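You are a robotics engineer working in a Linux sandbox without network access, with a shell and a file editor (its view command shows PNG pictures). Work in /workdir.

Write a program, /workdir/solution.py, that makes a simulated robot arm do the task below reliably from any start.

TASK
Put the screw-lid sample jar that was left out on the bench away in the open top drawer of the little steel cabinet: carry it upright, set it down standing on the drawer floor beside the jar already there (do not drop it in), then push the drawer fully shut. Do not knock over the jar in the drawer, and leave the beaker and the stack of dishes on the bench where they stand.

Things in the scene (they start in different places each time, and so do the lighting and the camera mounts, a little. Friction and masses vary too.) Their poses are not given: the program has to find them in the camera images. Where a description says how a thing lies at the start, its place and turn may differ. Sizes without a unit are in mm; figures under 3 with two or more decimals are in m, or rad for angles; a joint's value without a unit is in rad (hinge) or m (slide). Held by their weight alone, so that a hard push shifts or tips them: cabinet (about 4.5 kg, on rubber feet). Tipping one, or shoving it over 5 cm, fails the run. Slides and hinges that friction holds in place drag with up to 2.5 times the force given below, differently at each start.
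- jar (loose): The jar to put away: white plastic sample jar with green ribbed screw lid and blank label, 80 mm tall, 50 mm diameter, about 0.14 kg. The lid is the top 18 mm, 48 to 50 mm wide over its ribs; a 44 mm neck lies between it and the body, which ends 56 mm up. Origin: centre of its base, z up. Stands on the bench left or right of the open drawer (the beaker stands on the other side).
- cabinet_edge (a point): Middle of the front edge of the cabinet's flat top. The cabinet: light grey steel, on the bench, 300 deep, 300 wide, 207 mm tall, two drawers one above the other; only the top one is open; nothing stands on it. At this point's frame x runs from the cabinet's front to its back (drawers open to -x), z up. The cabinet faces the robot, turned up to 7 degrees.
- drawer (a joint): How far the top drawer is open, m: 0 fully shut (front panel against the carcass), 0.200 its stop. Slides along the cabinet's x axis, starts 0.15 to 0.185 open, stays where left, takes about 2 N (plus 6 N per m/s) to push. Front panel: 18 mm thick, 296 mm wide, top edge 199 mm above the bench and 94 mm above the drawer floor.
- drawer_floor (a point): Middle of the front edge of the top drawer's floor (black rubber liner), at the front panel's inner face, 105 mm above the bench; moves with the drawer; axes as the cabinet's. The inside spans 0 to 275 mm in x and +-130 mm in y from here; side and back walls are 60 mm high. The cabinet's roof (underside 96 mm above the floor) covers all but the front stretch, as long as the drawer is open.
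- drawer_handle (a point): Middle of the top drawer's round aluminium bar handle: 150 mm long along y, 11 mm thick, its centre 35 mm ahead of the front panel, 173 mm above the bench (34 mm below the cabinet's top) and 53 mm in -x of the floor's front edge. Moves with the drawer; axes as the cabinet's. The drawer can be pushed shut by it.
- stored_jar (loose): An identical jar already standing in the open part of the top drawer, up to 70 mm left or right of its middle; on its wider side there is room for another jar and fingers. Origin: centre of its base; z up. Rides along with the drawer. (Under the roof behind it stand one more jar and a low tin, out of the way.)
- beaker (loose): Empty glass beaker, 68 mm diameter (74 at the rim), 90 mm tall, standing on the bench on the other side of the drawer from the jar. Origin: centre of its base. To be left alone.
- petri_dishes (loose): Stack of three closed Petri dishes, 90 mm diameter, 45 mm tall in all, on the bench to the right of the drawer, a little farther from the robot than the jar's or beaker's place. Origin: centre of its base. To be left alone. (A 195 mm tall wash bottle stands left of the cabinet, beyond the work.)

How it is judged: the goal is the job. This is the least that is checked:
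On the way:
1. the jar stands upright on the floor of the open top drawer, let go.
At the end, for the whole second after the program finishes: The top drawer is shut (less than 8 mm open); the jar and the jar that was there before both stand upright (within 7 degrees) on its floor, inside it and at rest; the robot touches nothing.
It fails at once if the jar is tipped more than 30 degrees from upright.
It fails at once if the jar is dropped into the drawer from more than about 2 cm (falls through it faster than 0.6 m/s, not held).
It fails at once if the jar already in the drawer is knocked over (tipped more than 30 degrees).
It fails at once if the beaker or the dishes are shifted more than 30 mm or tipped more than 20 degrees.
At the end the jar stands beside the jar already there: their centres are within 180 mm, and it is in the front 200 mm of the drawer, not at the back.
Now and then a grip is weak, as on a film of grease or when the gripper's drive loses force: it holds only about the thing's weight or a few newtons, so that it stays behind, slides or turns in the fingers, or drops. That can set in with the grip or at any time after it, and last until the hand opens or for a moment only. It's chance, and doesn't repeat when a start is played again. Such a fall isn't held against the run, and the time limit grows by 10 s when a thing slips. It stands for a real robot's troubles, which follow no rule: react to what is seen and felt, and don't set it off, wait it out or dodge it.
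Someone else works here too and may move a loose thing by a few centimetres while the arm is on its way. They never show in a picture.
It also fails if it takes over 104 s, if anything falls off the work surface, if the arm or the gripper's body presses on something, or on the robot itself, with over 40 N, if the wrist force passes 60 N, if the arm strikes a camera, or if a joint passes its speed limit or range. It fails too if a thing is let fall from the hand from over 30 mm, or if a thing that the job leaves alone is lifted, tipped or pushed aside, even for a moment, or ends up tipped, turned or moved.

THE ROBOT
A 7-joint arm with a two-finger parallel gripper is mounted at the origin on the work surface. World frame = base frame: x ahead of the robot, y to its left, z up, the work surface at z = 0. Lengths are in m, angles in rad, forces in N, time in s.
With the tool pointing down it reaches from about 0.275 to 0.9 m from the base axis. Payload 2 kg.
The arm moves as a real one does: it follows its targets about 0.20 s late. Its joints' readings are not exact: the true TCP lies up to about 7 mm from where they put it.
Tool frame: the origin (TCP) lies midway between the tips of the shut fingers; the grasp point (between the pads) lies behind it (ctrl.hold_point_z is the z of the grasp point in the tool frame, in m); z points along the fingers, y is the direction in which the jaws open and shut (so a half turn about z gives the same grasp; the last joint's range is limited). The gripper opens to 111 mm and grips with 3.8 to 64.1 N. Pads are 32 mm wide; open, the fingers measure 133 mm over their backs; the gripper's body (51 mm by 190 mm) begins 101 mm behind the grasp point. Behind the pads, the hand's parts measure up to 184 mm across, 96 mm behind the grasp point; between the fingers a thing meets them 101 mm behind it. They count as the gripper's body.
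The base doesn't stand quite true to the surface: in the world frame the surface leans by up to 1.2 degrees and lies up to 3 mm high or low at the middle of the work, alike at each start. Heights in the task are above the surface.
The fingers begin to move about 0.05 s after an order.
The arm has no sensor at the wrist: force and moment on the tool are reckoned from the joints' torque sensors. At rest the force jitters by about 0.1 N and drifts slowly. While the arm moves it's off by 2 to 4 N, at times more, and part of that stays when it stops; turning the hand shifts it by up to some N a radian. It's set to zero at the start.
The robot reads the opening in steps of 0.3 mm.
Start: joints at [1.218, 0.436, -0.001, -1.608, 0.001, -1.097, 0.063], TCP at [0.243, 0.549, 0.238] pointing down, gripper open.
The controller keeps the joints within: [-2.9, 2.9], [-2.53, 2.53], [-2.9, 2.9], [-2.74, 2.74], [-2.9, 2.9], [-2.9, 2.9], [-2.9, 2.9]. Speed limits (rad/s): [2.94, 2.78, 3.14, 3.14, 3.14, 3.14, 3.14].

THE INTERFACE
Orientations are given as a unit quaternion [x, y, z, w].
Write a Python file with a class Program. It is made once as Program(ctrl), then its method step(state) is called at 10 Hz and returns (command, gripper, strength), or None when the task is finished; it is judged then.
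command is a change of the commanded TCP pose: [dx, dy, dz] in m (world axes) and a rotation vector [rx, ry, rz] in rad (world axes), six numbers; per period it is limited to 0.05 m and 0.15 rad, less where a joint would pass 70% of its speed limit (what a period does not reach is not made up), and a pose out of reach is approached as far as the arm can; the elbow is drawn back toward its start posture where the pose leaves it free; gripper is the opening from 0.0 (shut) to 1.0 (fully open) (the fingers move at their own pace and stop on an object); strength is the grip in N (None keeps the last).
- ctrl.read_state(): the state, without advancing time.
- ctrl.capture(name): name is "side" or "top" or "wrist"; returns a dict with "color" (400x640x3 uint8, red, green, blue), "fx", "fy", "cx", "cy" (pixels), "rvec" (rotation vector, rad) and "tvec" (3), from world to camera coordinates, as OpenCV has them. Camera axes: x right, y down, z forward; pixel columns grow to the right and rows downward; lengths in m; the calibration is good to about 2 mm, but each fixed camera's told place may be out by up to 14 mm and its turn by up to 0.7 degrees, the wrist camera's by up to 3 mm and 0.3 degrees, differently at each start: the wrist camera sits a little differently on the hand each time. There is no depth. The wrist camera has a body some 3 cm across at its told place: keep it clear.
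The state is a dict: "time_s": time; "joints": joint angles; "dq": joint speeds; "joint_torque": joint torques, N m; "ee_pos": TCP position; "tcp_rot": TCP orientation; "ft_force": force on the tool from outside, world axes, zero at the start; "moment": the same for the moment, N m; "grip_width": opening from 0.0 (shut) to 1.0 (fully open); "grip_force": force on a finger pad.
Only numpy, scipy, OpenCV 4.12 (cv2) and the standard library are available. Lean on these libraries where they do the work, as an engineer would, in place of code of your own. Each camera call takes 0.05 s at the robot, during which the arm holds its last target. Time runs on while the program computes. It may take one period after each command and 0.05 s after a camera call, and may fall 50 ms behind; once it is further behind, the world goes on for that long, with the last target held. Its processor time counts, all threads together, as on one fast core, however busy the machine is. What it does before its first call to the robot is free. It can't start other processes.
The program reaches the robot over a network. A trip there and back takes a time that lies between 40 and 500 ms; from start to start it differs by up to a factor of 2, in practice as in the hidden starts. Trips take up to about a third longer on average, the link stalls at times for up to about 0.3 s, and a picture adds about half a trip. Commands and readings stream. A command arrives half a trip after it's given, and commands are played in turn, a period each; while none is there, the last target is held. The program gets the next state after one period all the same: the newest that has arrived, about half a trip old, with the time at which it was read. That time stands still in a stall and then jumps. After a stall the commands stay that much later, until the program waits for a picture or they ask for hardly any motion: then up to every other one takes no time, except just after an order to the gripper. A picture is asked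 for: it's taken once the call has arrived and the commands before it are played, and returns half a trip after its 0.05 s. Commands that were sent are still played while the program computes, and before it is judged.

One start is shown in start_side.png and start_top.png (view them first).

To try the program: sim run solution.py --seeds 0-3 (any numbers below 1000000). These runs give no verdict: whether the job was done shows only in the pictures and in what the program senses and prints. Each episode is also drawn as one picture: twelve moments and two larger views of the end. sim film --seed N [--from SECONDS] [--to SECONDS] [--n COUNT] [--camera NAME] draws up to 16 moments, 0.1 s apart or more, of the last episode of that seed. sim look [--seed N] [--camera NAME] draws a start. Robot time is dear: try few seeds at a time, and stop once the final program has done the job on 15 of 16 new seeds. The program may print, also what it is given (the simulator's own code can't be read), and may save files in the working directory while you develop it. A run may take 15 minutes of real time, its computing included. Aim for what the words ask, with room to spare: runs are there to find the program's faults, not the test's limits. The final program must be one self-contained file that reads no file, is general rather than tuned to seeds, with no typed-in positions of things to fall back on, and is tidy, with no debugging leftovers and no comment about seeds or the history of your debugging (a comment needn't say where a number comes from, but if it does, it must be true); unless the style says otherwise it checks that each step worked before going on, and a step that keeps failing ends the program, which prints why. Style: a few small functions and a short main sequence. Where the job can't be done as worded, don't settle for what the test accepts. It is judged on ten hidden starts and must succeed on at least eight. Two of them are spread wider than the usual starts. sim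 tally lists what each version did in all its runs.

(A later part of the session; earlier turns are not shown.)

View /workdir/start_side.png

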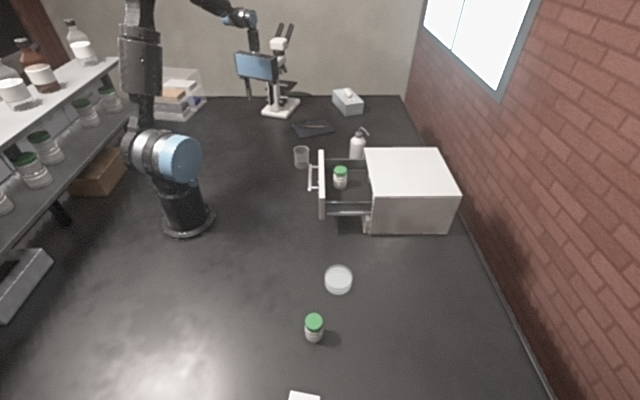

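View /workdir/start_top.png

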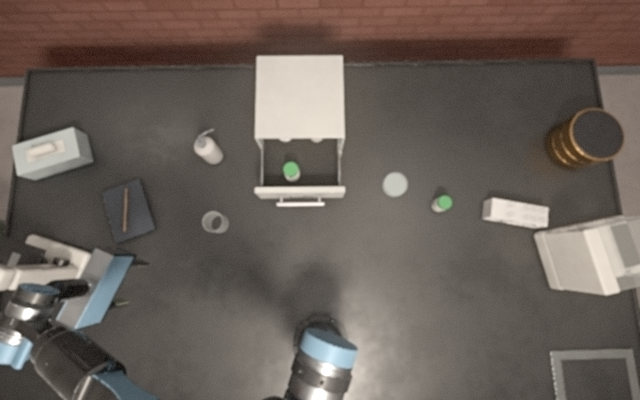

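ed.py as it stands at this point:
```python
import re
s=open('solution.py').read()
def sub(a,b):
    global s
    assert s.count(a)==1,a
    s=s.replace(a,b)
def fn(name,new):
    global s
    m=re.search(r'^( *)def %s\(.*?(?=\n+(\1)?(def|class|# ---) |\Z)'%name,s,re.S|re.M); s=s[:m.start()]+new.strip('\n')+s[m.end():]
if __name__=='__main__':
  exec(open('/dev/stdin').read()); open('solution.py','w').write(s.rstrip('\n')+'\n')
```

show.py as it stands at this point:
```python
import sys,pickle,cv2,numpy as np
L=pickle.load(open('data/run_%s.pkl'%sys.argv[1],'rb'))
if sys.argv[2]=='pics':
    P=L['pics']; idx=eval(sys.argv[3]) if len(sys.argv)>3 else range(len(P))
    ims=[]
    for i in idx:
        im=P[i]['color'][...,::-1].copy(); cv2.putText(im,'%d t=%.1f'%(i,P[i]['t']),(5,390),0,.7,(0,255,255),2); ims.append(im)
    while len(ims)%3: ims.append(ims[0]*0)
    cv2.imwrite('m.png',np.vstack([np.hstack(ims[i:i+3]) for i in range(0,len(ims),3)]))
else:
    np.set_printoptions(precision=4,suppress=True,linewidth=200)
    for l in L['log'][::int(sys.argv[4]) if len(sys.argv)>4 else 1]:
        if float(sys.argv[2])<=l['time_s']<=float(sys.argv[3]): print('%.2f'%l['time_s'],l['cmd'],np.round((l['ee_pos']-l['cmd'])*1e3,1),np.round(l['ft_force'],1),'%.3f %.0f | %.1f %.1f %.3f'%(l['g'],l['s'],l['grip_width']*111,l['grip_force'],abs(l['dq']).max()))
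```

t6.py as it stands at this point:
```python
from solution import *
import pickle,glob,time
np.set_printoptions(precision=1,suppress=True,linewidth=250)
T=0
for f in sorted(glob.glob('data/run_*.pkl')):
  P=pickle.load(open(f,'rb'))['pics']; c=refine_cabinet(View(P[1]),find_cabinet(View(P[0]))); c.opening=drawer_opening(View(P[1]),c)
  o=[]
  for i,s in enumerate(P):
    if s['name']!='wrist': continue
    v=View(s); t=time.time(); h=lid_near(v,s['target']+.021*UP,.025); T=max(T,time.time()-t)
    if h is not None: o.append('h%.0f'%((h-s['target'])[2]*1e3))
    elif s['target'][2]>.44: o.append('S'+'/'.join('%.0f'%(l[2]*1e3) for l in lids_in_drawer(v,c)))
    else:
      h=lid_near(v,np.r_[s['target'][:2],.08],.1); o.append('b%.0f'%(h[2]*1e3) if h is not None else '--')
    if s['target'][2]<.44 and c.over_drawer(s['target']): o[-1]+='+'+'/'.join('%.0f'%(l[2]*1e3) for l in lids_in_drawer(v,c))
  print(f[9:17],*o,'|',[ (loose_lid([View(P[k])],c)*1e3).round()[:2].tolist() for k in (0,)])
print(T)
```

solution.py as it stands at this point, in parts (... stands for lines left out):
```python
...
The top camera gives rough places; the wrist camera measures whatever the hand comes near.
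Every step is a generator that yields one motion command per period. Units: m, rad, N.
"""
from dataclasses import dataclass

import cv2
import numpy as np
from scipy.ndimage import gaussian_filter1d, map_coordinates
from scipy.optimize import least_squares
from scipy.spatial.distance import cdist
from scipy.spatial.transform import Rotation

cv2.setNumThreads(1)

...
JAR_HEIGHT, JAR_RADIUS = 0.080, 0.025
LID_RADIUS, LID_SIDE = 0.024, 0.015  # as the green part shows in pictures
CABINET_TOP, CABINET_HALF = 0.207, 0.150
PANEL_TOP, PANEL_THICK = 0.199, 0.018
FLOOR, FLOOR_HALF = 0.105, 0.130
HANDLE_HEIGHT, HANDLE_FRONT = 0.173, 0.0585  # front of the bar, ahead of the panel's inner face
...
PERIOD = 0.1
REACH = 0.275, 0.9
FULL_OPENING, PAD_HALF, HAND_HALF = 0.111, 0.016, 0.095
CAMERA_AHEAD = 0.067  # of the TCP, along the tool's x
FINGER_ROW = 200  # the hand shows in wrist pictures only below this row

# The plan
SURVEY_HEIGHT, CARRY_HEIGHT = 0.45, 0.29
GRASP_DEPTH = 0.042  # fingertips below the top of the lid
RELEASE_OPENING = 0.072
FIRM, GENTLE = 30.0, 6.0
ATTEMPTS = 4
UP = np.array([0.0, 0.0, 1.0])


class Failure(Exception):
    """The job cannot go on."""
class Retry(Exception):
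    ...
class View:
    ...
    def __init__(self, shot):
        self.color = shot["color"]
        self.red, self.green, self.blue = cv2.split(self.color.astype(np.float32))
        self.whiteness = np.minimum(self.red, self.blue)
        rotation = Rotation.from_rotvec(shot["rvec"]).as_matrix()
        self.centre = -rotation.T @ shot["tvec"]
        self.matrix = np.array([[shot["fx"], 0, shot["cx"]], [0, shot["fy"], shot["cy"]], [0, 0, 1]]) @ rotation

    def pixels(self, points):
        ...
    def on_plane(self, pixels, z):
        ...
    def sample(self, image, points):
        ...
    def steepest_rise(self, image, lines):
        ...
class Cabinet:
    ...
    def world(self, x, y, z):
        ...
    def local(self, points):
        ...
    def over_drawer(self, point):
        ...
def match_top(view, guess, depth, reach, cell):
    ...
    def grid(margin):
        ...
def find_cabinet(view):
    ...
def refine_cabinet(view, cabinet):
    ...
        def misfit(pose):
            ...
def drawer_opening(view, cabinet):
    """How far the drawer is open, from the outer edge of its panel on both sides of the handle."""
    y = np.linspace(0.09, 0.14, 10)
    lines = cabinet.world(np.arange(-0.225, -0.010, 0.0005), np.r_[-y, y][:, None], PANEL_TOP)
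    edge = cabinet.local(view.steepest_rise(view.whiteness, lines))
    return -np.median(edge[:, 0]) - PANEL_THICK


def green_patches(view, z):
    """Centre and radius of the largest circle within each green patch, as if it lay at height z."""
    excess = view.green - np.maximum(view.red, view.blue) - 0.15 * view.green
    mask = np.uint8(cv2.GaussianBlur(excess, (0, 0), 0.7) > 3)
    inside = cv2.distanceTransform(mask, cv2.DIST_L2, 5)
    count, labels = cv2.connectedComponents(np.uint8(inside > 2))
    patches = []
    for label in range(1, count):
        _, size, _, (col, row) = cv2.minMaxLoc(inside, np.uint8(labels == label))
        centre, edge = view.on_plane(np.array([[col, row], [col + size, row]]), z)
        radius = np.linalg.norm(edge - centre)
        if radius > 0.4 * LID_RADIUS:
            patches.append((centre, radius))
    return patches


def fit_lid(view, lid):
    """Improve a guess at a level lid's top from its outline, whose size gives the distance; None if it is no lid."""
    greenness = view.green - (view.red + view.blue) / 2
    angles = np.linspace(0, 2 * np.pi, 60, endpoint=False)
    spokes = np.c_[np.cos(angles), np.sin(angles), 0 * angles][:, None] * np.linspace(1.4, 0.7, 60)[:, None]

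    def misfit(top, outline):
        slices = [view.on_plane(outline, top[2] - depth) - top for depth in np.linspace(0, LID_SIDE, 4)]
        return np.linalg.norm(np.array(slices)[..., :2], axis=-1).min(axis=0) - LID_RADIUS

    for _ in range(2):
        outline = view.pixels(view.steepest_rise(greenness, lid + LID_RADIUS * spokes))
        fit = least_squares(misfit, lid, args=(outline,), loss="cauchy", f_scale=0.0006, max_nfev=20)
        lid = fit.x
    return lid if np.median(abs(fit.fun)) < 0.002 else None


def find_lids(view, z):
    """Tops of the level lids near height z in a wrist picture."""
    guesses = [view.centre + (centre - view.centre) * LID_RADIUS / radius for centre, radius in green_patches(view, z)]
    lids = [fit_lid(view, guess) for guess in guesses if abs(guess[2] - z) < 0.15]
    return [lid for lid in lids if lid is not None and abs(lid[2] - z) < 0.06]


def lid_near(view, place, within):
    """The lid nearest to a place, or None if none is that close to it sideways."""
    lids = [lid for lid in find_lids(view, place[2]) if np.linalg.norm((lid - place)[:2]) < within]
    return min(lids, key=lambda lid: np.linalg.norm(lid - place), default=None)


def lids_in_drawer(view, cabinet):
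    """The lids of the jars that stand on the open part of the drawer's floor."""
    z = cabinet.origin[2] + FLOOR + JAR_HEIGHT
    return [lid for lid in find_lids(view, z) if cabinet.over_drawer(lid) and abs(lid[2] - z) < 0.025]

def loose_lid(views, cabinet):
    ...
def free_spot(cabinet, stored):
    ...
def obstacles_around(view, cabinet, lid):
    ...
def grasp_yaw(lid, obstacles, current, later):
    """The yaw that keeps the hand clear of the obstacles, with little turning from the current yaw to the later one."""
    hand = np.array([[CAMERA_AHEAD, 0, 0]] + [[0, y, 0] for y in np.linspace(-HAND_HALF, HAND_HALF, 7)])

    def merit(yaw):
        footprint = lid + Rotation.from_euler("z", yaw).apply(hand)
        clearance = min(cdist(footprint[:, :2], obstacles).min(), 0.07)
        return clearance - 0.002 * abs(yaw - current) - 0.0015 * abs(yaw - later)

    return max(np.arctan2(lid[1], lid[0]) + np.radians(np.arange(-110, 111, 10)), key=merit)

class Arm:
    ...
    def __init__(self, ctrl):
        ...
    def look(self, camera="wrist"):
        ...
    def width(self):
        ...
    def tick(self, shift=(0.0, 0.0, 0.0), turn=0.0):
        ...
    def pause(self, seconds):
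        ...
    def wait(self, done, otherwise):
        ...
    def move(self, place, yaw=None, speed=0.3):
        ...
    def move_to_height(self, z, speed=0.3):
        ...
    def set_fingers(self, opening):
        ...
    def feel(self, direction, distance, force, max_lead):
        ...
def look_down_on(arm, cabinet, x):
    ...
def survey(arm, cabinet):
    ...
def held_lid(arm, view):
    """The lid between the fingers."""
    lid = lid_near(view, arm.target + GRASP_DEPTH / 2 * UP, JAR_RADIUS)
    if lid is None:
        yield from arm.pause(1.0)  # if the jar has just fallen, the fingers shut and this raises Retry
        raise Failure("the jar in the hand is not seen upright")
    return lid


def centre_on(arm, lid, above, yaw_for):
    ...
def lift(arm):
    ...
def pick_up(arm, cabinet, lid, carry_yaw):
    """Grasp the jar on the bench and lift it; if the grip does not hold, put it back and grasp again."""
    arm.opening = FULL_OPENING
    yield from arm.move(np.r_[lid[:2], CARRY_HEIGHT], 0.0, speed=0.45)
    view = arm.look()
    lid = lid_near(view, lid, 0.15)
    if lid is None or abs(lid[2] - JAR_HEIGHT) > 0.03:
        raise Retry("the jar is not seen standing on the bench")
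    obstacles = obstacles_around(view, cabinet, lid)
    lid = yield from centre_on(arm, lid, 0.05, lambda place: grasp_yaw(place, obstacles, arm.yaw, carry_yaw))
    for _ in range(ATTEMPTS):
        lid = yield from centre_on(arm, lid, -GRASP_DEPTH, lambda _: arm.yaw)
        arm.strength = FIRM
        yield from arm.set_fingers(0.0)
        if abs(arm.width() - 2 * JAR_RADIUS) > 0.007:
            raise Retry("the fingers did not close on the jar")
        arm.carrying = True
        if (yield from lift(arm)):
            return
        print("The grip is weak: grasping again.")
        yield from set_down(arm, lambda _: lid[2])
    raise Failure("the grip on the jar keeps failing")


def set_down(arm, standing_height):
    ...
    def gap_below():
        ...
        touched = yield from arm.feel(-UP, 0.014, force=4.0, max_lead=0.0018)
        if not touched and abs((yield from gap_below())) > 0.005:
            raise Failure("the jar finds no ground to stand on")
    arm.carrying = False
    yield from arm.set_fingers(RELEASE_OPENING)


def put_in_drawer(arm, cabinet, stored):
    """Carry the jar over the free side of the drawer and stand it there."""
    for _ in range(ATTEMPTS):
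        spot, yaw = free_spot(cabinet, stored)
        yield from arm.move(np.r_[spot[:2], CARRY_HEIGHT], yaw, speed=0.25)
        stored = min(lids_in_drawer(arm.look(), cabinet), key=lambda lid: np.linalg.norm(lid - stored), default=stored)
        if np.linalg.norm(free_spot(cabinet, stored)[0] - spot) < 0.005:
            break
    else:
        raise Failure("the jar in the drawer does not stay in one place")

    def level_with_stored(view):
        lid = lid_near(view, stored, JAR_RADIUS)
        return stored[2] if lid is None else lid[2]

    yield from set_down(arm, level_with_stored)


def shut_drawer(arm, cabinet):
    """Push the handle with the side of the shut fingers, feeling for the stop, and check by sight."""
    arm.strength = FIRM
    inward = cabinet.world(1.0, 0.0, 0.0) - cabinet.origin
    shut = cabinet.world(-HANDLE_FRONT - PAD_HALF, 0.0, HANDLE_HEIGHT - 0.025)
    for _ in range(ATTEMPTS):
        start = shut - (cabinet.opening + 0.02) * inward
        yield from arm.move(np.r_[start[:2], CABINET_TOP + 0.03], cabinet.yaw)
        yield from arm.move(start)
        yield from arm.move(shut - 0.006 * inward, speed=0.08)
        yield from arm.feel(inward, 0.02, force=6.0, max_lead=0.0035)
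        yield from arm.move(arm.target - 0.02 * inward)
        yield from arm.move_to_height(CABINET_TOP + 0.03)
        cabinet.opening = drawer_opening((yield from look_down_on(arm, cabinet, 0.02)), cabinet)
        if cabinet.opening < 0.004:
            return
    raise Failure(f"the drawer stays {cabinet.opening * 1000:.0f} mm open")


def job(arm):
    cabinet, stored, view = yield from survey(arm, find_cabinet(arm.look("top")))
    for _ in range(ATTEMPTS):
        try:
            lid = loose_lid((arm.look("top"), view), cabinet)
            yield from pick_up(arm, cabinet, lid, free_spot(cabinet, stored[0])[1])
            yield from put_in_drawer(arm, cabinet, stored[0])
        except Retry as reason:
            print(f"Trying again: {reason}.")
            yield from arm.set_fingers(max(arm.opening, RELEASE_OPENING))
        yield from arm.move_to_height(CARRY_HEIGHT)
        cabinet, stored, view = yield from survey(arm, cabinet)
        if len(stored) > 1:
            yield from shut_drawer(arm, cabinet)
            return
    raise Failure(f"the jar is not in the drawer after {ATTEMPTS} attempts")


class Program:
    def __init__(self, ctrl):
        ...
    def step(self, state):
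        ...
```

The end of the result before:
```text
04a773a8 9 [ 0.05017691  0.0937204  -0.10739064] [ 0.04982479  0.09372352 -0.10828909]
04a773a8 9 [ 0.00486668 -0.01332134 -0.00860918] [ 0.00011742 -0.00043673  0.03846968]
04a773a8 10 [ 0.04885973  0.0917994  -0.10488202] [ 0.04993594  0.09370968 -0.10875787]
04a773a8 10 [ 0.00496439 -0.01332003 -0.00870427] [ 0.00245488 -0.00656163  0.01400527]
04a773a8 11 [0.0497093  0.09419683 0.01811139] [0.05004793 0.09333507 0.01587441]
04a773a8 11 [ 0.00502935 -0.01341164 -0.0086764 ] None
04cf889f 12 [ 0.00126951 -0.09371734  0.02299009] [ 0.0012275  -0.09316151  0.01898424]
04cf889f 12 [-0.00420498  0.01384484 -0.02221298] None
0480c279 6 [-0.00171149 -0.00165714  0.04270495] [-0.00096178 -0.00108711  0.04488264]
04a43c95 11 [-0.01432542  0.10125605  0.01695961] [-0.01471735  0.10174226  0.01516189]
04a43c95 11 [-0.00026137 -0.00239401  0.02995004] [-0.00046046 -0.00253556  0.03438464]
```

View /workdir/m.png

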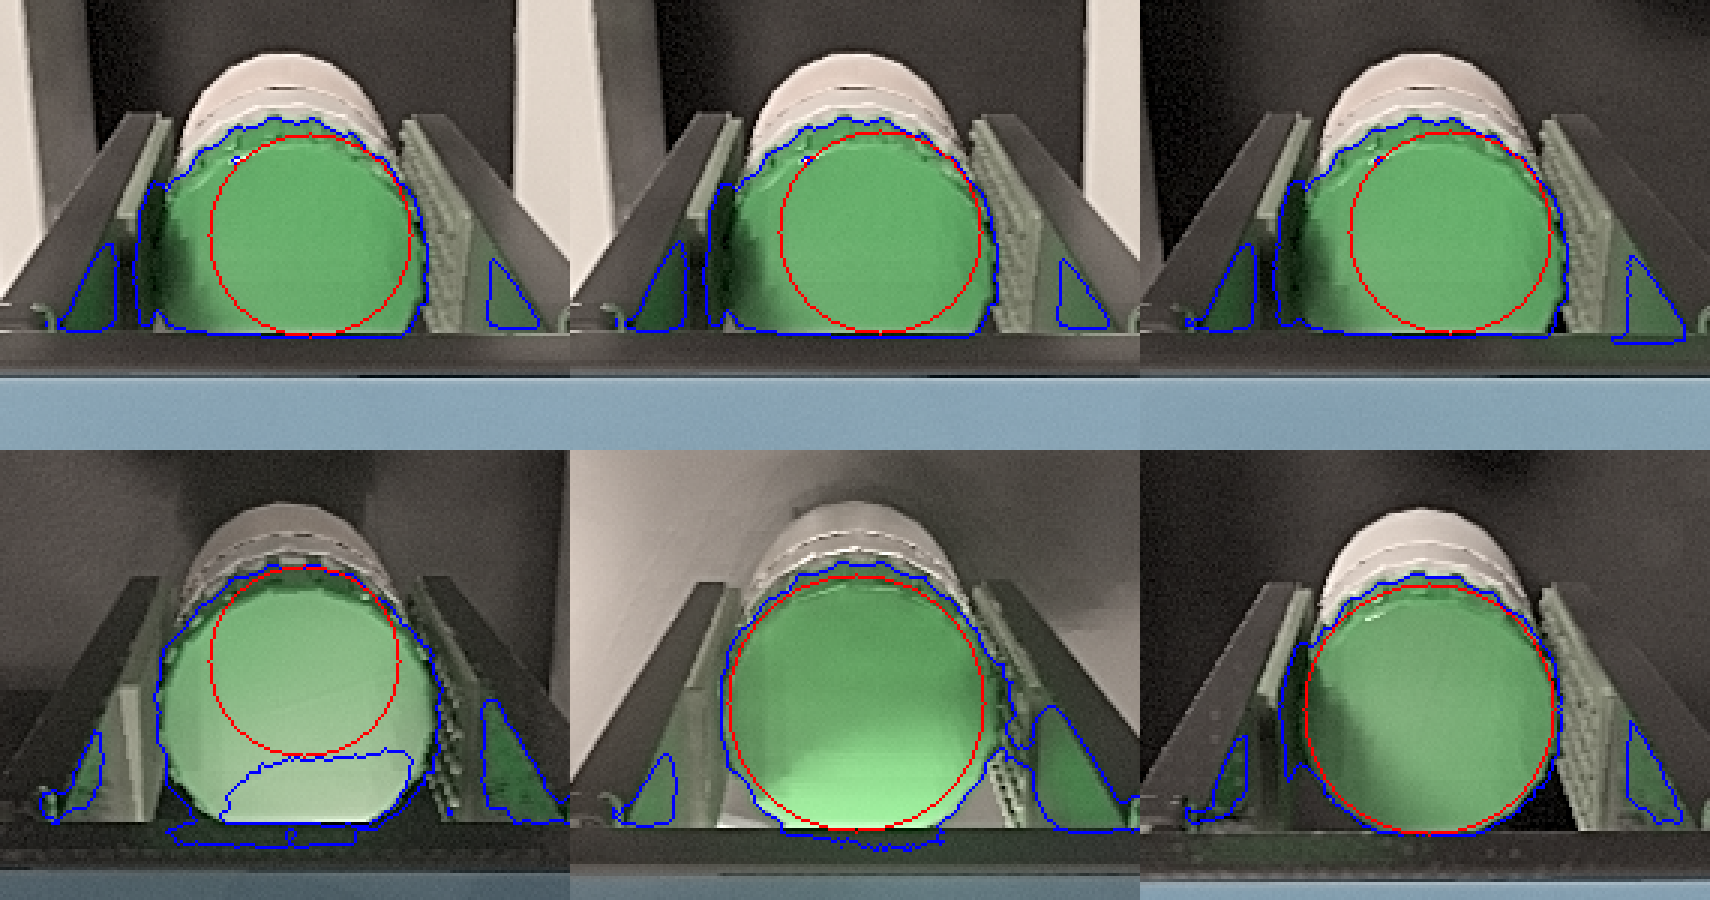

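```bash
cd /workdir; python3 ed.py <<'E'
sub('''- 0.15 * view.green
    mask = np.uint8(cv2.GaussianBlur(excess, (0, 0), 0.7) > 3)
''','''- 0.07 * view.green
    mask = np.uint8(binary_fill_holes(cv2.GaussianBlur(excess, (0, 0), 0.7) > 10))
''')
sub("import gaussian_filter1d","import binary_fill_holes, gaussian_filter1d")
sub('''        self.color = shot["color"]
        self.red, self.green, self.blue = cv2.split(self.color.astype(np.float32))
        self.whiteness = np.minimum(self.red, self.blue)
''','''        self.red, self.green, self.blue = cv2.split(shot["color"].astype(np.float32))
        self.whiteness = np.minimum(self.red, self.blue)
        self.greenness = self.green - (self.red + self.blue) / 2
''')
fn('fit_lid','''
def fit_lid(view, lid):
    """Improve a guess at a level lid's top from its outline, whose size gives the distance. Returns (error, lid)."""
    angles = np.linspace(0, 2 * np.pi, 60, endpoint=False)
    ring = LID_RADIUS * np.c_[np.cos(angles), np.sin(angles), 0 * angles]
    spokes = ring[:, None] * np.linspace(1.4, 0.7, 60)[:, None]

    def misfit(top, outline):
        slices = [view.on_plane(outline, top[2] - depth) - top for depth in np.linspace(0, LID_SIDE, 4)]
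        return np.linalg.norm(np.array(slices)[..., :2], axis=-1).min(axis=0) - LID_RADIUS

    for _ in range(2):
        outline = view.pixels(view.steepest_rise(view.greenness, lid + spokes))
        fit = least_squares(misfit, lid, args=(outline,), loss="cauchy", f_scale=0.0006, max_nfev=20)
        lid = fit.x
    is_green = np.percentile(view.sample(view.greenness, lid + 0.7 * ring), 30) > 12
    return np.median(abs(fit.fun)) if is_green else np.inf, lid
''')
fn('find_lids','''
def find_lids(view, z, expected=()):
    """Tops of the level lids near height z in a wrist picture, the best fit first."""
    seen = [view.centre + (centre - view.centre) * LID_RADIUS / radius for centre, radius in green_patches(view, z)]
    fits = [fit_lid(view, guess) for guess in [*seen, *expected] if abs(guess[2] - z) < 0.15]
    return [lid for error, lid in sorted(fits, key=lambda fit: fit[0]) if error < 0.002 and abs(lid[2] - z) < 0.06]
''')
fn('lid_near','''
def lid_near(view, place, within):
    """The lid that is within a distance of a place, sideways, or None."""
    lids = find_lids(view, place[2], [place])
    return next((lid for lid in lids if np.linalg.norm((lid - place)[:2]) < within), None)
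''')
sub("arm.target + GRASP_DEPTH / 2 * UP","arm.target + GRASP_DEPTH * UP")
E
sed -i 's/+.021\*UP/+.042*UP/' t6.py; python3 t6.py
```

```text
04594951 S185 b76 b78 h45 h43 h44 h43 h43+182 h43+183 h44+209/183 S184/180 S | [[382.0, 479.0]]
047fbe94 S179 b66 b69 h42 h41 h41 h41 h41+181 h41+181 h40+180/205 S176/179 S | [[453.0, -414.0]]
0480c279 S185 b70 b71 h46 h45 | [[496.0, -269.0]]
0496eeb8 S181 b72 b73 b74 h43 h41 h41 h42 h42+182 h42+183 h42+209/185 S181/185 S | [[537.0, -322.0]]
04a43c95 S180 b76 b82 h37 h36 h36 h35 h35+183 h35+183 h34+203/184 S176/182 | [[512.0, 342.0]]
04a773a8 S180 b74 b80 h44 h42 h42 h41 h40+182 h41+182 h40+183/207 S180/180 S | [[412.0, 295.0]]
04aea3a3 S173 b65 b70 b70 h44 h44 h44 h44 h42+180 h42+180 h44+181/207 S181/177 S | [[369.0, -422.0]]
04bfdfcf S177 b66 b73 b73 h43 h41 h41 h41 h41+181 h41+181 h41+182/207 S183/177 S | [[485.0, -295.0]]
04cc8ed9 S178 b73 b77 h45 h44 h44 h43 h43+179 h44+179 h44+179/205 S181/175 S | [[477.0, 478.0]]
04cdf125 S184 b79 b82 h43 h43 h43 h42 h42+188 h42+187 h42+186 S185/183 S | [[524.0, 328.0]]
04ce2960 S186 b84 b81 h44 h43 h43 h43 h42+186 h42+186 h43+184/211 h54+184/184 S187/186 S | [[501.0, 314.0]]
04cf889f S178 b67 b71 b69 h44 h44 h44 h44 h44+183 h43+184 h45+184/210 S180/183 S S | [[414.0, -459.0]]
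04ddee18 S183 b82 b78 h44 h43 h29 h29 h29 S185 b82 b79 h45 h42 h28 h28 h28 S187 b82 b80 h44 h42 h42 h41 h43+184 h43+184 h44+210/184 S189/185 S | [[403.0, 341.0]]
04e928ee S187 b78 b83 h42 h41 h41 h39 h41+186 h41+186 h42+186 S187/192 S | [[569.0, 327.0]]
04eeccc3 S182 b69 b71 b71 h44 h43 h43 h42 h43+183 h43+183 h43+208/184 S182/181 S | [[472.0, -379.0]]
04fd648b S179 b76 b80 h43 h42 h42 h42 h41+183 h42+183 h42+186/209 S178/177 S | [[381.0, 263.0]]
0.056168317794799805
```

```bash
cd /workdir; python3 ed.py <<'E'
fn('set_down','''
def set_down(arm, height, neighbour=None):
    """Lower the jar until it stands, its lid at the given height or level with a neighbour's, and let go."""
    # Stop first where the fingers would still clear the jar, should it slip out on the way down.
    yield from arm.move_to_height(min(arm.target[2], height + 0.008), speed=0.2)
    view = arm.look()
    if neighbour is not None and (seen := lid_near(view, neighbour, JAR_RADIUS)) is not None:
        height = seen[2]
    gap = (yield from held_lid(arm, view))[2] - height
    if gap > 0.002:
        yield from arm.move_to_height(arm.target[2] - max(gap - 0.006, 0.0), speed=0.1)
        arm.strength = GENTLE
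        touched = yield from arm.feel(-UP, 0.014, force=4.0, max_lead=0.0018)
        if not touched and abs((yield from held_lid(arm, arm.look()))[2] - height) > 0.005:
            raise Failure("the jar finds no ground to stand on")
    arm.carrying = False
    yield from arm.set_fingers(RELEASE_OPENING)
''')
fn('put_in_drawer','''
def put_in_drawer(arm, cabinet, stored):
    """Carry the jar over the free side of the drawer and stand it there, minding a moved neighbour."""
    for _ in range(ATTEMPTS):
        spot, yaw = free_spot(cabinet, stored)
        yield from arm.move(np.r_[spot[:2], CARRY_HEIGHT], yaw, speed=0.25)
        stored = next(iter(lids_in_drawer(arm.look(), cabinet)), stored)
        if np.linalg.norm(free_spot(cabinet, stored)[0] - spot) < 0.005:
            return (yield from set_down(arm, stored[2], neighbour=stored))
    raise Failure("the jar in the drawer does not stay in one place")
''')
sub("set_down(arm, lambda _: lid[2])","set_down(arm, lid[2])")
sub("FIRM, GENTLE = 30.0, 6.0","FIRM, GENTLE = 18.0, 6.0  # grip for carrying and for touching down")
sub("    arm.strength = FIRM\n    inward","    inward")
sub('''    """The yaw that keeps the hand clear of the obstacles, with little turning from the current yaw to the later one."""''','''    """The yaw that keeps the hand clear of the obstacles, with little turning now and later."""''')
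sub('''    raise Failure(f"the drawer stays''','''    raise Failure(f"the drawer stays''')
E
awk 'length>120' solution.py; cat solution.py tail.py > dev.py; sim run dev.py --seeds 13-14,16-21 2>&1| grep -v drawn | grep -v refine_
```

```text
seed 13: ran (64.68 s)
  peaks (forces smoothed over 0.04 s; joint_speed as a share of its limit): {'wrist_N': 13.69, 'joint_speed': 0.43}; upsets: ['jar was moved 32 mm at 9.4 s']
  printed:
      4.3 drawer_opening 0.1517
      4.3 lids_in_drawer [-0.0686 -0.0331  0.1771]
      7.8 grasp_yaw (np.float64(0.01), array([ 0.3995, -0.4627,  0.0683]))
     10.3 grasp_yaw (np.float64(-0.21), array([ 0.3824, -0.4895,  0.0711]))
     16.0 held [ 0.1 -0.6 42.7] 0.0708 F 18.0
     17.5 held [ 0.4 -0.8 42.8] 0.0859 F 18.0
     20.8 held [ 0.2 -0.6 42.6] 0.3326 F 18.0
     25.7 lids_in_drawer [-0.0701 -0.0325  0.1815]
     28.1 held [-0.9  0.6 42.9] 0.2336 F 18.0
     38.0 feel False 15.8 mm 7.8 s
     38.0 held [-0.6 -0.8 53.4] 0.1852 F 6.0
     43.8 drawer_opening 0.151
     43.8 lids_in_drawer [-0.0681 -0.033   0.1783 -0.0754  0.0602  0.1828]
     57.3 feel True 6.6 mm 5.8 s
     61.4 drawer_opening -0.0008
    Done: the jar is put away and the drawer is shut.
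    /workdir/data/run_04cf889f.pkl
seed 14: ran (55.58 s)
  peaks (forces smoothed over 0.04 s; joint_speed as a share of its limit): {'wrist_N': 14.24, 'joint_speed': 0.42}
  printed:
      3.9 drawer_opening 0.1715
      3.9 lids_in_drawer [-0.0433  0.029   0.1832]
      6.6 grasp_yaw (np.float64(-2.43), array([ 0.4927, -0.2788,  0.0708]))
     14.3 held [-0.7 -0.9 44.4] 0.0742 F 18.0
     15.6 held [-0.1 -1.1 44. ] 0.0889 F 18.0
     18.6 held [-0.7 -0.9 44. ] 0.334 F 18.0
     25.3 lids_in_drawer [-0.0425  0.0276  0.1812]
     27.4 held [-0.8  1.7 43.9] 0.2331 F 18.0
     32.9 feel True 6.4 mm 3.6 s
     37.8 drawer_opening 0.1715
     37.8 lids_in_drawer [-0.0429  0.0294  0.1812 -0.0866 -0.062   0.1751]
     49.0 feel True 8.0 mm 3.5 s
     52.8 drawer_opening -0.0005
    Done: the jar is put away and the drawer is shut.
    /workdir/data/run_0480c279.pkl
seed 16: ran (52.29 s, 0.05 s of it while the program computed)
  peaks (forces smoothed over 0.04 s; joint_speed as a share of its limit): {'wrist_N': 1.84, 'joint_speed': 0.52}; upsets: ['jar was moved 20 mm at 9.1 s']
  printed:
      3.9 drawer_opening 0.1708
      3.9 lids_in_drawer [-0.0905  0.0264  0.1787]
      7.5 grasp_yaw (np.float64(1.11), array([ 0.4724, -0.4952,  0.0689]))
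    Trying again: the hand does not get over the jar.
     15.4 drawer_opening 0.1705
     15.4 lids_in_drawer [-0.0906  0.0258  0.1809]
     19.1 grasp_yaw (np.float64(0.95), array([ 0.4919, -0.4989,  0.0682]))
    Trying again: the hand does not get over the jar.
     26.4 drawer_opening 0.1708
     26.4 lids_in_drawer [-0.0906  0.0256  0.181 ]
     30.1 grasp_yaw (np.float64(0.95), array([ 0.4921, -0.499 ,  0.0689]))
    Trying again: the hand does not get over the jar.
     37.7 drawer_opening 0.1707
     37.7 lids_in_drawer [-0.0907  0.0258  0.1807]
     41.5 grasp_yaw (np.float64(0.95), array([ 0.4922, -0.4991,  0.0704]))
    Trying again: the hand does not get over the jar.
     49.2 drawer_opening 0.1707
     49.2 lids_in_drawer [-0.0907  0.0258  0.181 ]
    Stopped: the jar is not in the drawer after 4 attempts.
    /workdir/data/run_04bb6e6b.pkl
seed 17: ran (53.38 s)
  peaks (forces smoothed over 0.04 s; joint_speed as a share of its limit): {'wrist_N': 16.99, 'joint_speed': 0.41}
  printed:
      4.0 drawer_opening 0.1565
      4.0 lids_in_drawer [-0.0766 -0.0759  0.181 ]
      7.5 grasp_yaw (np.float64(-0.08), array([0.4067, 0.4158, 0.0821]))
     13.7 held [ 1.4  1.2 43.3] 0.0827 F 18.0
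     15.2 held [ 1.4  1.5 43.4] 0.0978 F 18.0
     18.2 held [ 1.3  1.3 42.6] 0.3326 F 18.0
     22.2 lids_in_drawer [-0.0776 -0.0787  0.181 ]
     24.3 held [ 1.3 -0.1 41.6] 0.2331 F 18.0
     29.8 feel True 4.9 mm 3.4 s
     34.9 drawer_opening 0.1562
     34.9 lids_in_drawer [-0.0767  0.0412  0.1839 -0.0769 -0.0761  0.1794]
     46.0 feel True 6.2 mm 3.2 s
     50.1 drawer_opening -0.001
    Done: the jar is put away and the drawer is shut.
    /workdir/data/run_04c956ff.pkl
seed 18: ran (44.59 s, 0.06 s of it while the program computed)
  peaks (forces smoothed over 0.04 s; joint_speed as a share of its limit): {'wrist_N': 2.34, 'joint_speed': 0.44}; upsets: ['jar was moved 35 mm at 9.2 s']
  printed:
      3.8 drawer_opening 0.1827
      3.8 lids_in_drawer [-0.0566 -0.0003  0.1831]
      6.9 grasp_yaw (np.float64(2.09), array([0.3748, 0.3092, 0.0802]))
     10.6 grasp_yaw (np.float64(1.89), array([0.4082, 0.3239, 0.0825]))
     15.9 held [-0.1 -0.1 42.3] 0.0816 F 18.0
     17.4 held [-0.1 -0.4 42.2] 0.0964 F 18.0
     20.4 held [-0.3 -0.6 41.3] 0.3313 F 18.0
     26.7 lids_in_drawer [-0.0544  0.0001  0.1832]
     31.6 lids_in_drawer [-0.0553 -0.0017  0.182 ]
     36.5 lids_in_drawer [-0.0543  0.0001  0.1833]
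     41.5 lids_in_drawer [-0.0553 -0.0017  0.1825]
    Stopped: the jar in the drawer does not stay in one place.
    /workdir/data/run_04becc7f.pkl
seed 19: ran (59.86 s, 0.06 s of it while the program computed)
  peaks (forces smoothed over 0.04 s; joint_speed as a share of its limit): {'wrist_N': 14.91, 'joint_speed': 0.43}
  printed:
      4.6 drawer_opening 0.16
      4.6 lids_in_drawer [-0.0513  0.0358  0.1801]
      8.5 grasp_yaw (np.float64(0.07), array([0.5327, 0.3606, 0.0736]))
     15.2 held [ 0.3  2.5 42. ] 0.0804 F 18.0
     17.0 held [ 0.1  2.5 41.8] 0.0952 F 18.0
     20.2 held [-0.1  2.4 41.3] 0.3313 F 18.0
     24.7 lids_in_drawer [-0.0541  0.0336  0.1828]
     27.1 held [-2.2  0.8 42.7] 0.2328 F 18.0
     34.6 feel True 7.1 mm 5.1 s
     39.9 drawer_opening 0.16
     39.9 lids_in_drawer [-0.0506  0.0361  0.1787 -0.0795 -0.0565  0.185 ]
     51.8 feel True 7.1 mm 3.5 s
     56.3 drawer_opening -0.0005
    Done: the jar is put away and the drawer is shut.
    /workdir/data/run_04dbcc05.pkl
seed 20: ran (52.43 s, 0.05 s of it while the program computed)
  peaks (forces smoothed over 0.04 s; joint_speed as a share of its limit): {'wrist_N': 15.33, 'joint_speed': 0.46}; upsets: ['jar was moved 26 mm at 8.5 s']
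  printed:
      4.4 drawer_opening 0.1632
      4.4 lids_in_drawer [-0.0896 -0.038   0.1833]
      7.3 grasp_yaw (np.float64(0.01), array([ 0.3747, -0.3087,  0.0685]))
      9.4 grasp_yaw (np.float64(0.0), array([ 0.3538, -0.294 ,  0.0722]))
     14.2 held [ 1.6  0.6 44.5] 0.074 F 18.0
     15.4 held [ 1.4  0.7 44.4] 0.0889 F 18.0
     18.4 held [ 1.1  0.6 43.3] 0.3333 F 18.0
     21.8 lids_in_drawer [-0.0875 -0.0403  0.1824]
     23.8 held [ 0.5 -0.1 42.8] 0.2334 F 18.0
     29.1 feel True 4.8 mm 3.2 s
     34.0 drawer_opening 0.1635
     34.0 lids_in_drawer [-0.0898 -0.0384  0.1815 -0.0826  0.0594  0.182 ]
     45.6 feel True 8.5 mm 3.9 s
     49.5 drawer_opening -0.0008
    Done: the jar is put away and the drawer is shut.
    /workdir/data/run_04918f8a.pkl
seed 21: ran (55.99 s)
  peaks (forces smoothed over 0.04 s; joint_speed as a share of its limit): {'wrist_N': 14.1, 'joint_speed': 0.43}
  printed:
      3.4 drawer_opening 0.1712
      3.4 lids_in_drawer [-0.1119  0.0632  0.1808]
      7.1 grasp_yaw (np.float64(0.15), array([ 0.375 , -0.333 ,  0.0722]))
     13.4 held [-0.4  0.3 40.5] 0.0713 F 18.0
     14.9 held [-0.6  0.1 40.4] 0.0862 F 18.0
     18.2 held [-0.5  0.3 40.1] 0.3301 F 18.0
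     22.4 lids_in_drawer [-0.1131  0.0651  0.1826]
     24.6 held [-0.3 -0.6 40.6] 0.2331 F 18.0
     31.9 feel True 7.8 mm 5.1 s
     37.0 drawer_opening 0.1705
     37.0 lids_in_drawer [-0.0847 -0.0474  0.1813 -0.1108  0.0636  0.1804]
     48.4 feel True 6.5 mm 3.1 s
     52.6 drawer_opening -0.001
    Done: the jar is put away and the drawer is shut.
    /workdir/data/run_04a9f424.pkl
8 run
```

```bash
cd /workdir; python3 show.py 04bb6e6b pics "[3,4,8]"; python3 show.py 04cf889f 28 38 4
```

View /workdir/m.png

```text
28.07 [0.6204 0.0193 0.1908] [-0.   0.2  2.1] [6.4 1.6 1.1] 0.000 18 | 49.6 18.0 0.047
29.10 [0.6204 0.0193 0.1759] [ 0.3  0.4 15.3] [5.6 0.6 1.6] 0.000 18 | 49.6 18.0 0.004
29.51 [0.6204 0.0193 0.1518] [ 0.4  0.4 32.1] [ 6.4  0.9 -0.1] 0.000 18 | 49.6 18.0 0.095
29.85 [0.6204 0.0193 0.1477] [ 0.2  0.4 16.9] [ 6.5  0.6 -1.2] 0.000 18 | 49.6 18.0 0.125
30.31 [0.6204 0.0193 0.1477] [0.2 0.4 0.8] [ 6.2  0.5 -0.3] 0.000 6 | 49.6 18.0 0.014
30.71 [0.6204 0.0193 0.1469] [0.3 0.4 1.3] [6.2 0.4 0. ] 0.000 6 | 49.9 6.0 0.005
31.04 [0.6204 0.0193 0.1462] [0.3 0.4 1.8] [ 6.4  0.4 -0.1] 0.000 6 | 49.9 6.0 0.004
31.44 [0.6204 0.0193 0.1452] [0.2 0.4 1.6] [ 6.6 -0.2 -0.1] 0.000 6 | 49.9 6.0 0.008
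31.88 [0.6204 0.0193 0.1447] [0.2 0.3 1.5] [ 6.7 -0.2  0.4] 0.000 6 | 49.9 6.0 0.005
32.28 [0.6204 0.0193 0.1435] [0.2 0.4 1.6] [ 7.2 -0.2  0.8] 0.000 6 | 49.9 6.0 0.003
32.71 [0.6204 0.0193 0.1429] [0.2 0.4 1.5] [ 7.4 -0.1  1.1] 0.000 6 | 49.9 6.0 0.005
33.10 [0.6204 0.0193 0.1419] [0.2 0.3 1.7] [7.6 0.1 1.2] 0.000 6 | 49.9 6.0 0.002
33.48 [0.6204 0.0193 0.1413] [0.2 0.2 1.6] [6.4 0.  3.5] 0.000 6 | 49.6 6.0 0.007
33.90 [0.6204 0.0193 0.1403] [0.2 0.4 1.6] [6.5 0.1 3.5] 0.000 6 | 49.6 6.0 0.005
34.28 [0.6204 0.0193 0.1395] [0.2 0.4 1.6] [5.9 1.  3.4] 0.000 6 | 49.6 6.0 0.007
34.68 [0.6204 0.0193 0.1388] [0.2 0.4 1.6] [5.3 1.1 3.3] 0.000 6 | 49.6 6.0 0.002
35.12 [0.6204 0.0193 0.1378] [0.2 0.3 1.5] [5.4 1.5 2.6] 0.000 6 | 49.9 6.0 0.005
35.49 [0.6204 0.0193 0.1371] [0.2 0.3 1.6] [5.6 1.5 2.7] 0.000 6 | 49.9 6.0 0.007
35.91 [0.6204 0.0193 0.1361] [0.3 0.3 1.7] [5.5 1.6 2.9] 0.000 6 | 49.9 6.0 0.005
36.27 [0.6204 0.0193 0.1354] [0.3 0.4 1.6] [6.1 1.8 2.6] 0.000 6 | 49.9 6.0 0.004
36.71 [0.6204 0.0193 0.1345] [0.3 0.4 1.7] [6.  1.3 2. ] 0.000 6 | 49.9 6.0 0.004
37.08 [0.6204 0.0193 0.1337] [0.2 0.3 1.6] [5.6 1.7 2.2] 0.000 6 | 49.9 6.0 0.006
37.52 [0.6204 0.0193 0.1328] [0.3 0.4 1.6] [5.6 2.  2.3] 0.000 6 | 49.9 6.0 0.005
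37.86 [0.6204 0.0193 0.132 ] [0.2 0.4 1.7] [4.6 1.6 1.9] 0.000 6 | 49.9 6.0 0.005
```

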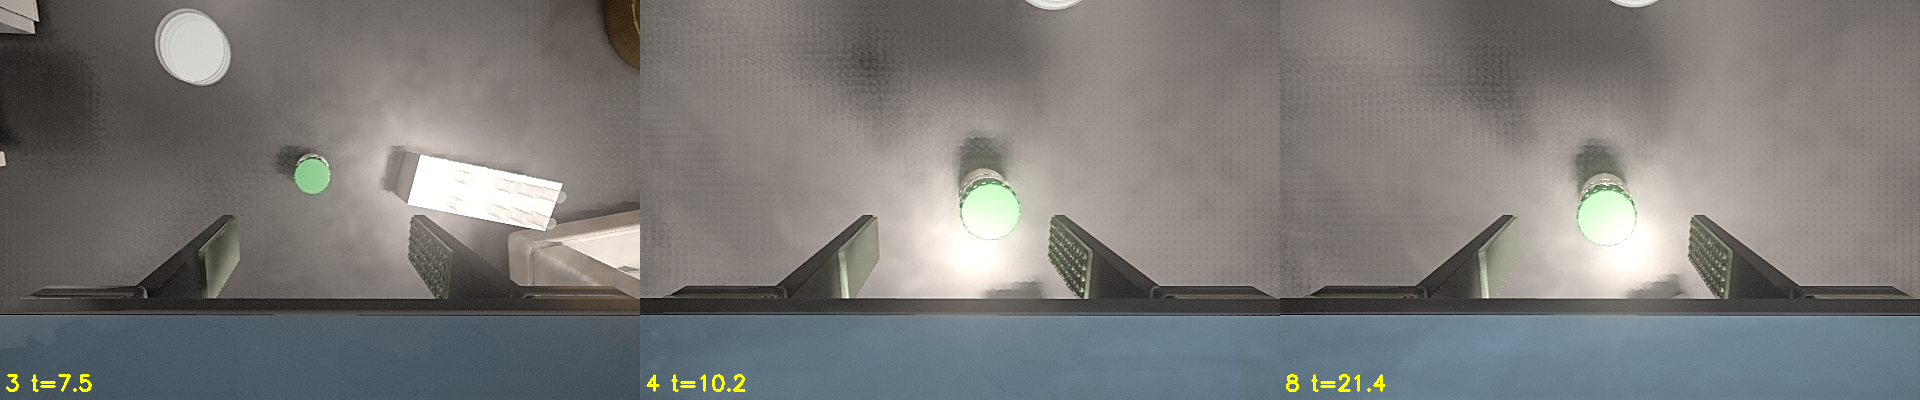

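```bash
cd /workdir; cat > t8.py <<'E'
from solution import *
import pickle
np.set_printoptions(precision=4,suppress=True,linewidth=250)
P=pickle.load(open('data/run_04bb6e6b.pkl','rb'))['pics']
print(P[8]['color'][180:256:5,327].T); print(P[8]['color'][220,290:365:5].T)
out=[]
for s in (P[4],P[8],pickle.load(open('data/run_04cf889f.pkl','rb'))['pics'][-7]):
  v=View(s); m=(v.red+v.blue)/2
  g=v.greenness; g2=g*150/(280-m); e=(v.green-np.maximum(v.red,v.blue))*150/(280-m)
  cr=lambda a: cv2.resize(a[150:300,250:420],None,fx=2.5,fy=2.5,interpolation=0)
  out.append(np.hstack([cr(s['color'][...,::-1].copy())]+[cv2.cvtColor(cr(np.uint8(np.clip(a*3+30,0,255))),8) for a in (g,g2,e)]))
cv2.imwrite('m.png',np.vstack(out))
E
python3 t8.py
```

View /workdir/m.png

```text
[[196 245 148 216 222 227 234 240 247 251 255 255 255 231 255 255]
 [189 255 199 255 255 254 255 255 255 255 255 255 255 240 255 254]
 [177 233 145 210 214 219 225 230 236 239 244 247 251 223 246 244]]
[[215 210 223 225 230 234 238 245 249 253 255 255 255 224 254]
 [209 217 255 255 255 255 255 255 255 255 255 255 255 239 248]
 [199 197 216 217 221 225 228 234 237 241 243 244 244 213 237]]
```

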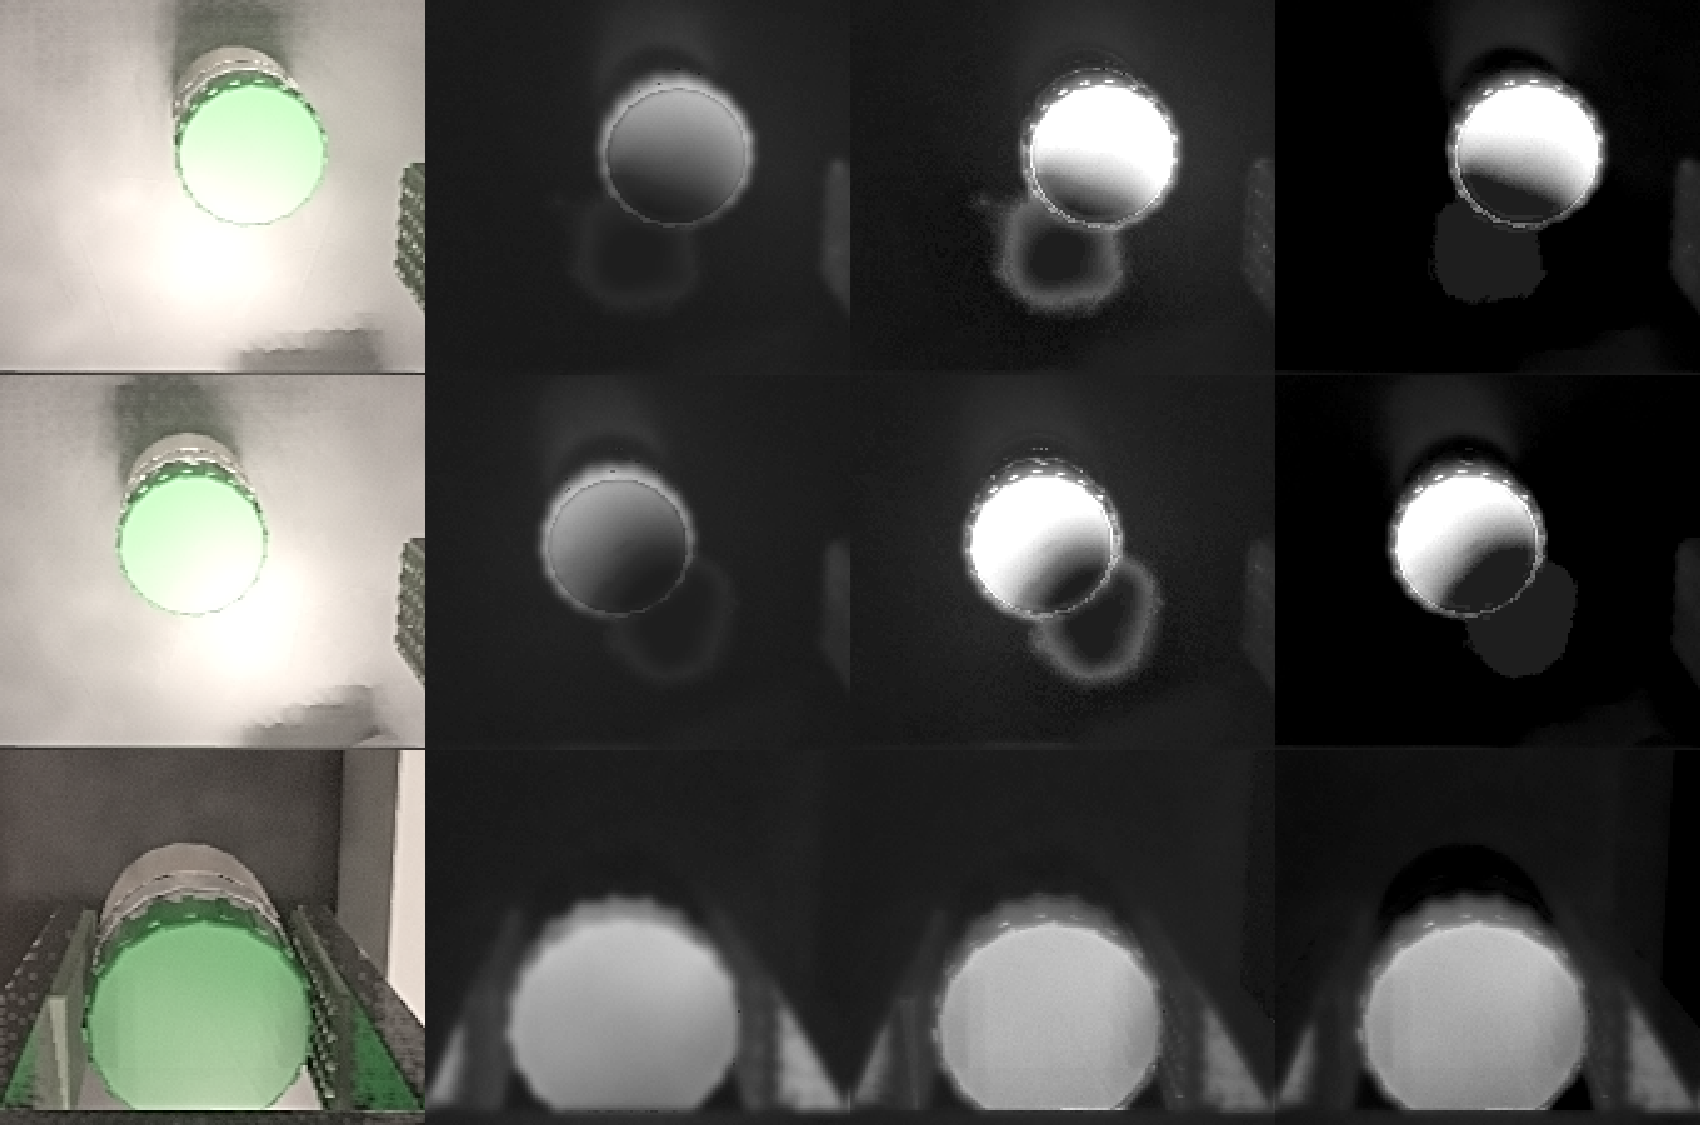

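```bash
cd /workdir; python3 ed.py <<'E'
fn('green_patches','''
def green_patches(view, z):
    """Centre and radius of each green patch's inner and outer circle, as if the patch lay at height z.

    Glare on a lid spoils the inner circle, its reflection in a finger the outer one.
    """
    excess = cv2.GaussianBlur(view.green - np.maximum(view.red, view.blue), (0, 0), 0.7)
    circles = []
    for outline in cv2.findContours(np.uint8(excess > 15), cv2.RETR_EXTERNAL, cv2.CHAIN_APPROX_SIMPLE)[0]:
        if cv2.contourArea(outline) > 50:
            patch = cv2.fillPoly(np.zeros(excess.shape, np.uint8), [outline], 1)
            _, size, _, middle = cv2.minMaxLoc(cv2.distanceTransform(patch, cv2.DIST_L2, 5))
            circles += [(middle, size), cv2.minEnclosingCircle(outline)]
    ends = [view.on_plane(np.array([[col, row], [col + size, row]]), z) for (col, row), size in circles]
    return [(centre, np.linalg.norm(edge - centre)) for centre, edge in ends]
''')
sub("import binary_fill_holes, gaussian_filter1d","import gaussian_filter1d")
sub("lid + 0.7 * ring), 30) > 12","lid + 0.85 * ring), 60) > 12")
fn('find_lids','''
def find_lids(view, z, expected=()):
    """Tops of the level lids near height z in a wrist picture, the best fit first."""
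    seen = [view.centre + (centre - view.centre) * LID_RADIUS / radius for centre, radius in green_patches(view, z)]
    fits = [fit_lid(view, guess) for guess in [*seen, *expected] if abs(guess[2] - z) < 0.15]
    lids = []
    for error, lid in sorted(fits, key=lambda fit: fit[0]):
        is_new = all(np.linalg.norm((lid - other)[:2]) > 1.5 * LID_RADIUS for other in lids)
        if is_new and error < 0.002 and abs(lid[2] - z) < 0.06:
            lids.append(lid)
    return lids
''')
fn('free_spot','''
def free_spot(cabinet, stored, hand_yaw):
    """Where to set the jar down, and the hand's yaw: jaws along the drawer, camera over the stored jar.

    With the stored jar near the middle, the side that the camera is already turned to wins.
    """
    y = cabinet.local(stored)[1]
    side = np.copysign(1.0, y + 0.008 * np.sign(hand_yaw - cabinet.yaw))
    middle = (y - side * (JAR_RADIUS + FLOOR_HALF)) / 2
    return cabinet.world(-cabinet.opening / 2, middle, FLOOR), cabinet.yaw + side * np.pi / 2
''')
sub("spot, yaw = free_spot(cabinet, stored)","spot, yaw = free_spot(cabinet, stored, arm.yaw)")
sub("free_spot(cabinet, stored)[0]","free_spot(cabinet, stored, arm.yaw)[0]")
sub("free_spot(cabinet, stored[0])[1]","free_spot(cabinet, stored[0], arm.yaw)[1]")
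sub("force=4.0,","force=3.5,")
E
python3 t6.py
cat > t9.py <<'E'
from solution import *
import pickle,glob,collections
rng=np.random.default_rng(1); R=collections.defaultdict(list)
for f in sorted(glob.glob('data/run_*.pkl')):
  for s in pickle.load(open(f,'rb'))['pics']:
    if s['name']!='wrist' or s['target'][2]>.44: continue
    v=View(s); l=lid_near(v,s['target']+.042*UP,.025); kind='held'
    if l is None: l=lid_near(v,np.r_[s['target'][:2],.08],.1); kind='bench'
    if l is None: print('none',f,s['t']); continue
    g=l+(np.r_[rng.uniform(-.03,.03,2),0] if kind=='bench' else [0,0,rng.uniform(0,.04)])
    c=v.pixels(l); r=24e-3*313/(v.centre[2]-l[2]); yy,xx=np.mgrid[:400,:640]; c=c+rng.normal(0,30,2)
    for amp in (0,1):
      im=s['color']+amp*rng.uniform(60,135)*np.exp(-((xx-c[0])**2+(yy-c[1])**2)/2/55**2)[...,None]
      q=lid_near(View(dict(s,color=np.uint8(np.clip(im,0,255)))),g,.1 if kind=='bench' else .025)
      R[kind,amp].append([np.nan]*2 if q is None else [np.linalg.norm((q-l)[:2]),abs(q-l)[2]])
for k,v in R.items():
  v=np.array(v)*1e3; print(k,len(v),'missed',np.isnan(v[:,0]).sum(),np.nanpercentile(v,[50,95,100],axis=0).round(1).T.tolist())
E
python3 t9.py
```

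```text
04594951 S184 b76 b78 h45 h43 h44 h43 h43+182 h43+182 h44+183/209 S184/180 S | [[381.0, 476.0]]
047fbe94 S179 b66 b69 h42 h41 h41 h41 h40+181 h41+181 h40+180/205 S176/179 S | [[453.0, -414.0]]
0480c279 S183 b71 b72 h45 h44 h44 h44 h43+181 h44+183 S181/175 S | [[496.0, -269.0]]
04918f8a S183 b68 b72 b72 h45 h45 h45 h43 h42+183 h43+182 S181/182 S | [[378.0, -328.0]]
0496eeb8 S181 b72 b73 b74 h43 h41 h41 h42 h42+181 h42+183 h42+209/185 S181/185 S | [[537.0, -322.0]]
04a43c95 S181 b77 b82 h37 h36 h36 h35 h35+183 h35+184 h34+203/184 S176/183 | [[512.0, 342.0]]
04a773a8 S180 b74 b80 h44 h42 h42 h41 h40+182 h41+181 h42+183/209 S181/180 S | [[411.0, 293.0]]
04a9f424 S182 b72 b73 h43 h41 h40 h40 h40+185 h40+185 S182/182 S | [[387.0, -326.0]]
04aea3a3 S173 b65 b69 b69 h44 h44 h44 h44 h42+180 h42+180 h44+181/207 S181/177 S | [[369.0, -422.0]]
04bb6e6b S181 b69 b75 S182 b68 b75 S182 b69 b75 S182 b70 b75 S183 | [[466.0, -511.0]]
04becc7f S186 b80 b83 b81 h43 h42 h42 h41 h42+185 h43+184 h42+185 h43+185 | [[390.0, 315.0]]
04bfdfcf S178 b65 b73 b73 h43 h41 h41 h41 h41+181 h41+181 h41+182/207 S182/177 S | [[485.0, -292.0]]
04c956ff S183 b82 b81 h44 h43 h43 h43 h41+183 h42+184 S186/182 S | [[396.0, 428.0]]
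04cc8ed9 S178 b74 b77 h45 h44 h44 h43 h43+179 h44+179 h44+205/180 S176/181 S | [[477.0, 478.0]]
04cdf125 S184 b79 b82 h43 h43 h43 h42 h42+188 h42+187 h43+186 S183/185 S | [[524.0, 325.0]]
04ce2960 S186 b83 b80 h44 h43 h43 h43 h42+186 h42+186 h43+184/211 h54+184/184 S187/186 S | [[501.0, 313.0]]
04cf889f S179 b69 b71 b70 h44 h43 h43 h43 h43+183 h44+185 h53+185/185 S180/184 S | [[414.0, -459.0]]
04dbcc05 S179 b73 b80 h43 h42 h42 h41 h42+182 h43+183 S178/184 S | [[547.0, 372.0]]
04ddee18 S183 b82 b78 h44 h43 h29 h29 h29 S184 b82 b79 h45 h42 h28 h28 h28 S187 b82 b80 h44 h42 h42 h41 h43+184 h43+184 h44+210/184 S189/185 S | [[404.0, 338.0]]
04e928ee S187 b78 b83 h43 h41 h41 h39 h41+186 h41+186 h41+186/211 S187/192 S | [[568.0, 327.0]]
04eeccc3 S182 b70 b71 b71 h44 h43 h43 h42 h43+183 h43+183 h43+208/183 S182/181 S | [[472.0, -379.0]]
04fd648b S180 b76 b80 h44 h42 h42 h42 h41+184 h42+183 h42+186/209 S177/178 S | [[381.0, 260.0]]
0.10667562484741211
/workdir/solution.py:68: RuntimeWarning: invalid value encountered in divide
  return self.centre + rays * (z - self.centre[2]) / rays[..., 2:]
/workdir/solution.py:68: RuntimeWarning: divide by zero encountered in divide
  return self.centre + rays * (z - self.centre[2]) / rays[..., 2:]
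Traceback (most recent call last):
  File "/workdir/t9.py", line 14, in <module>
    q=lid_near(View(dict(s,color=np.uint8(np.clip(im,0,255)))),g,.1 if kind=='bench' else .025)
  File "/workdir/solution.py", line 202, in lid_near
    lids = find_lids(view, place[2], [place])
  File "/workdir/solution.py", line 191, in find_lids
    fits = [fit_lid(view, guess) for guess in [*seen, *expected] if abs(guess[2] - z) < 0.15]
            ~~~~~~~^^^^^^^^^^^^^
  File "/workdir/solution.py", line 182, in fit_lid
    fit = least_squares(misfit, lid, args=(outline,), loss="cauchy", f_scale=0.0006, max_nfev=20)
ValueError: Residuals are not finite in the initial point.
```

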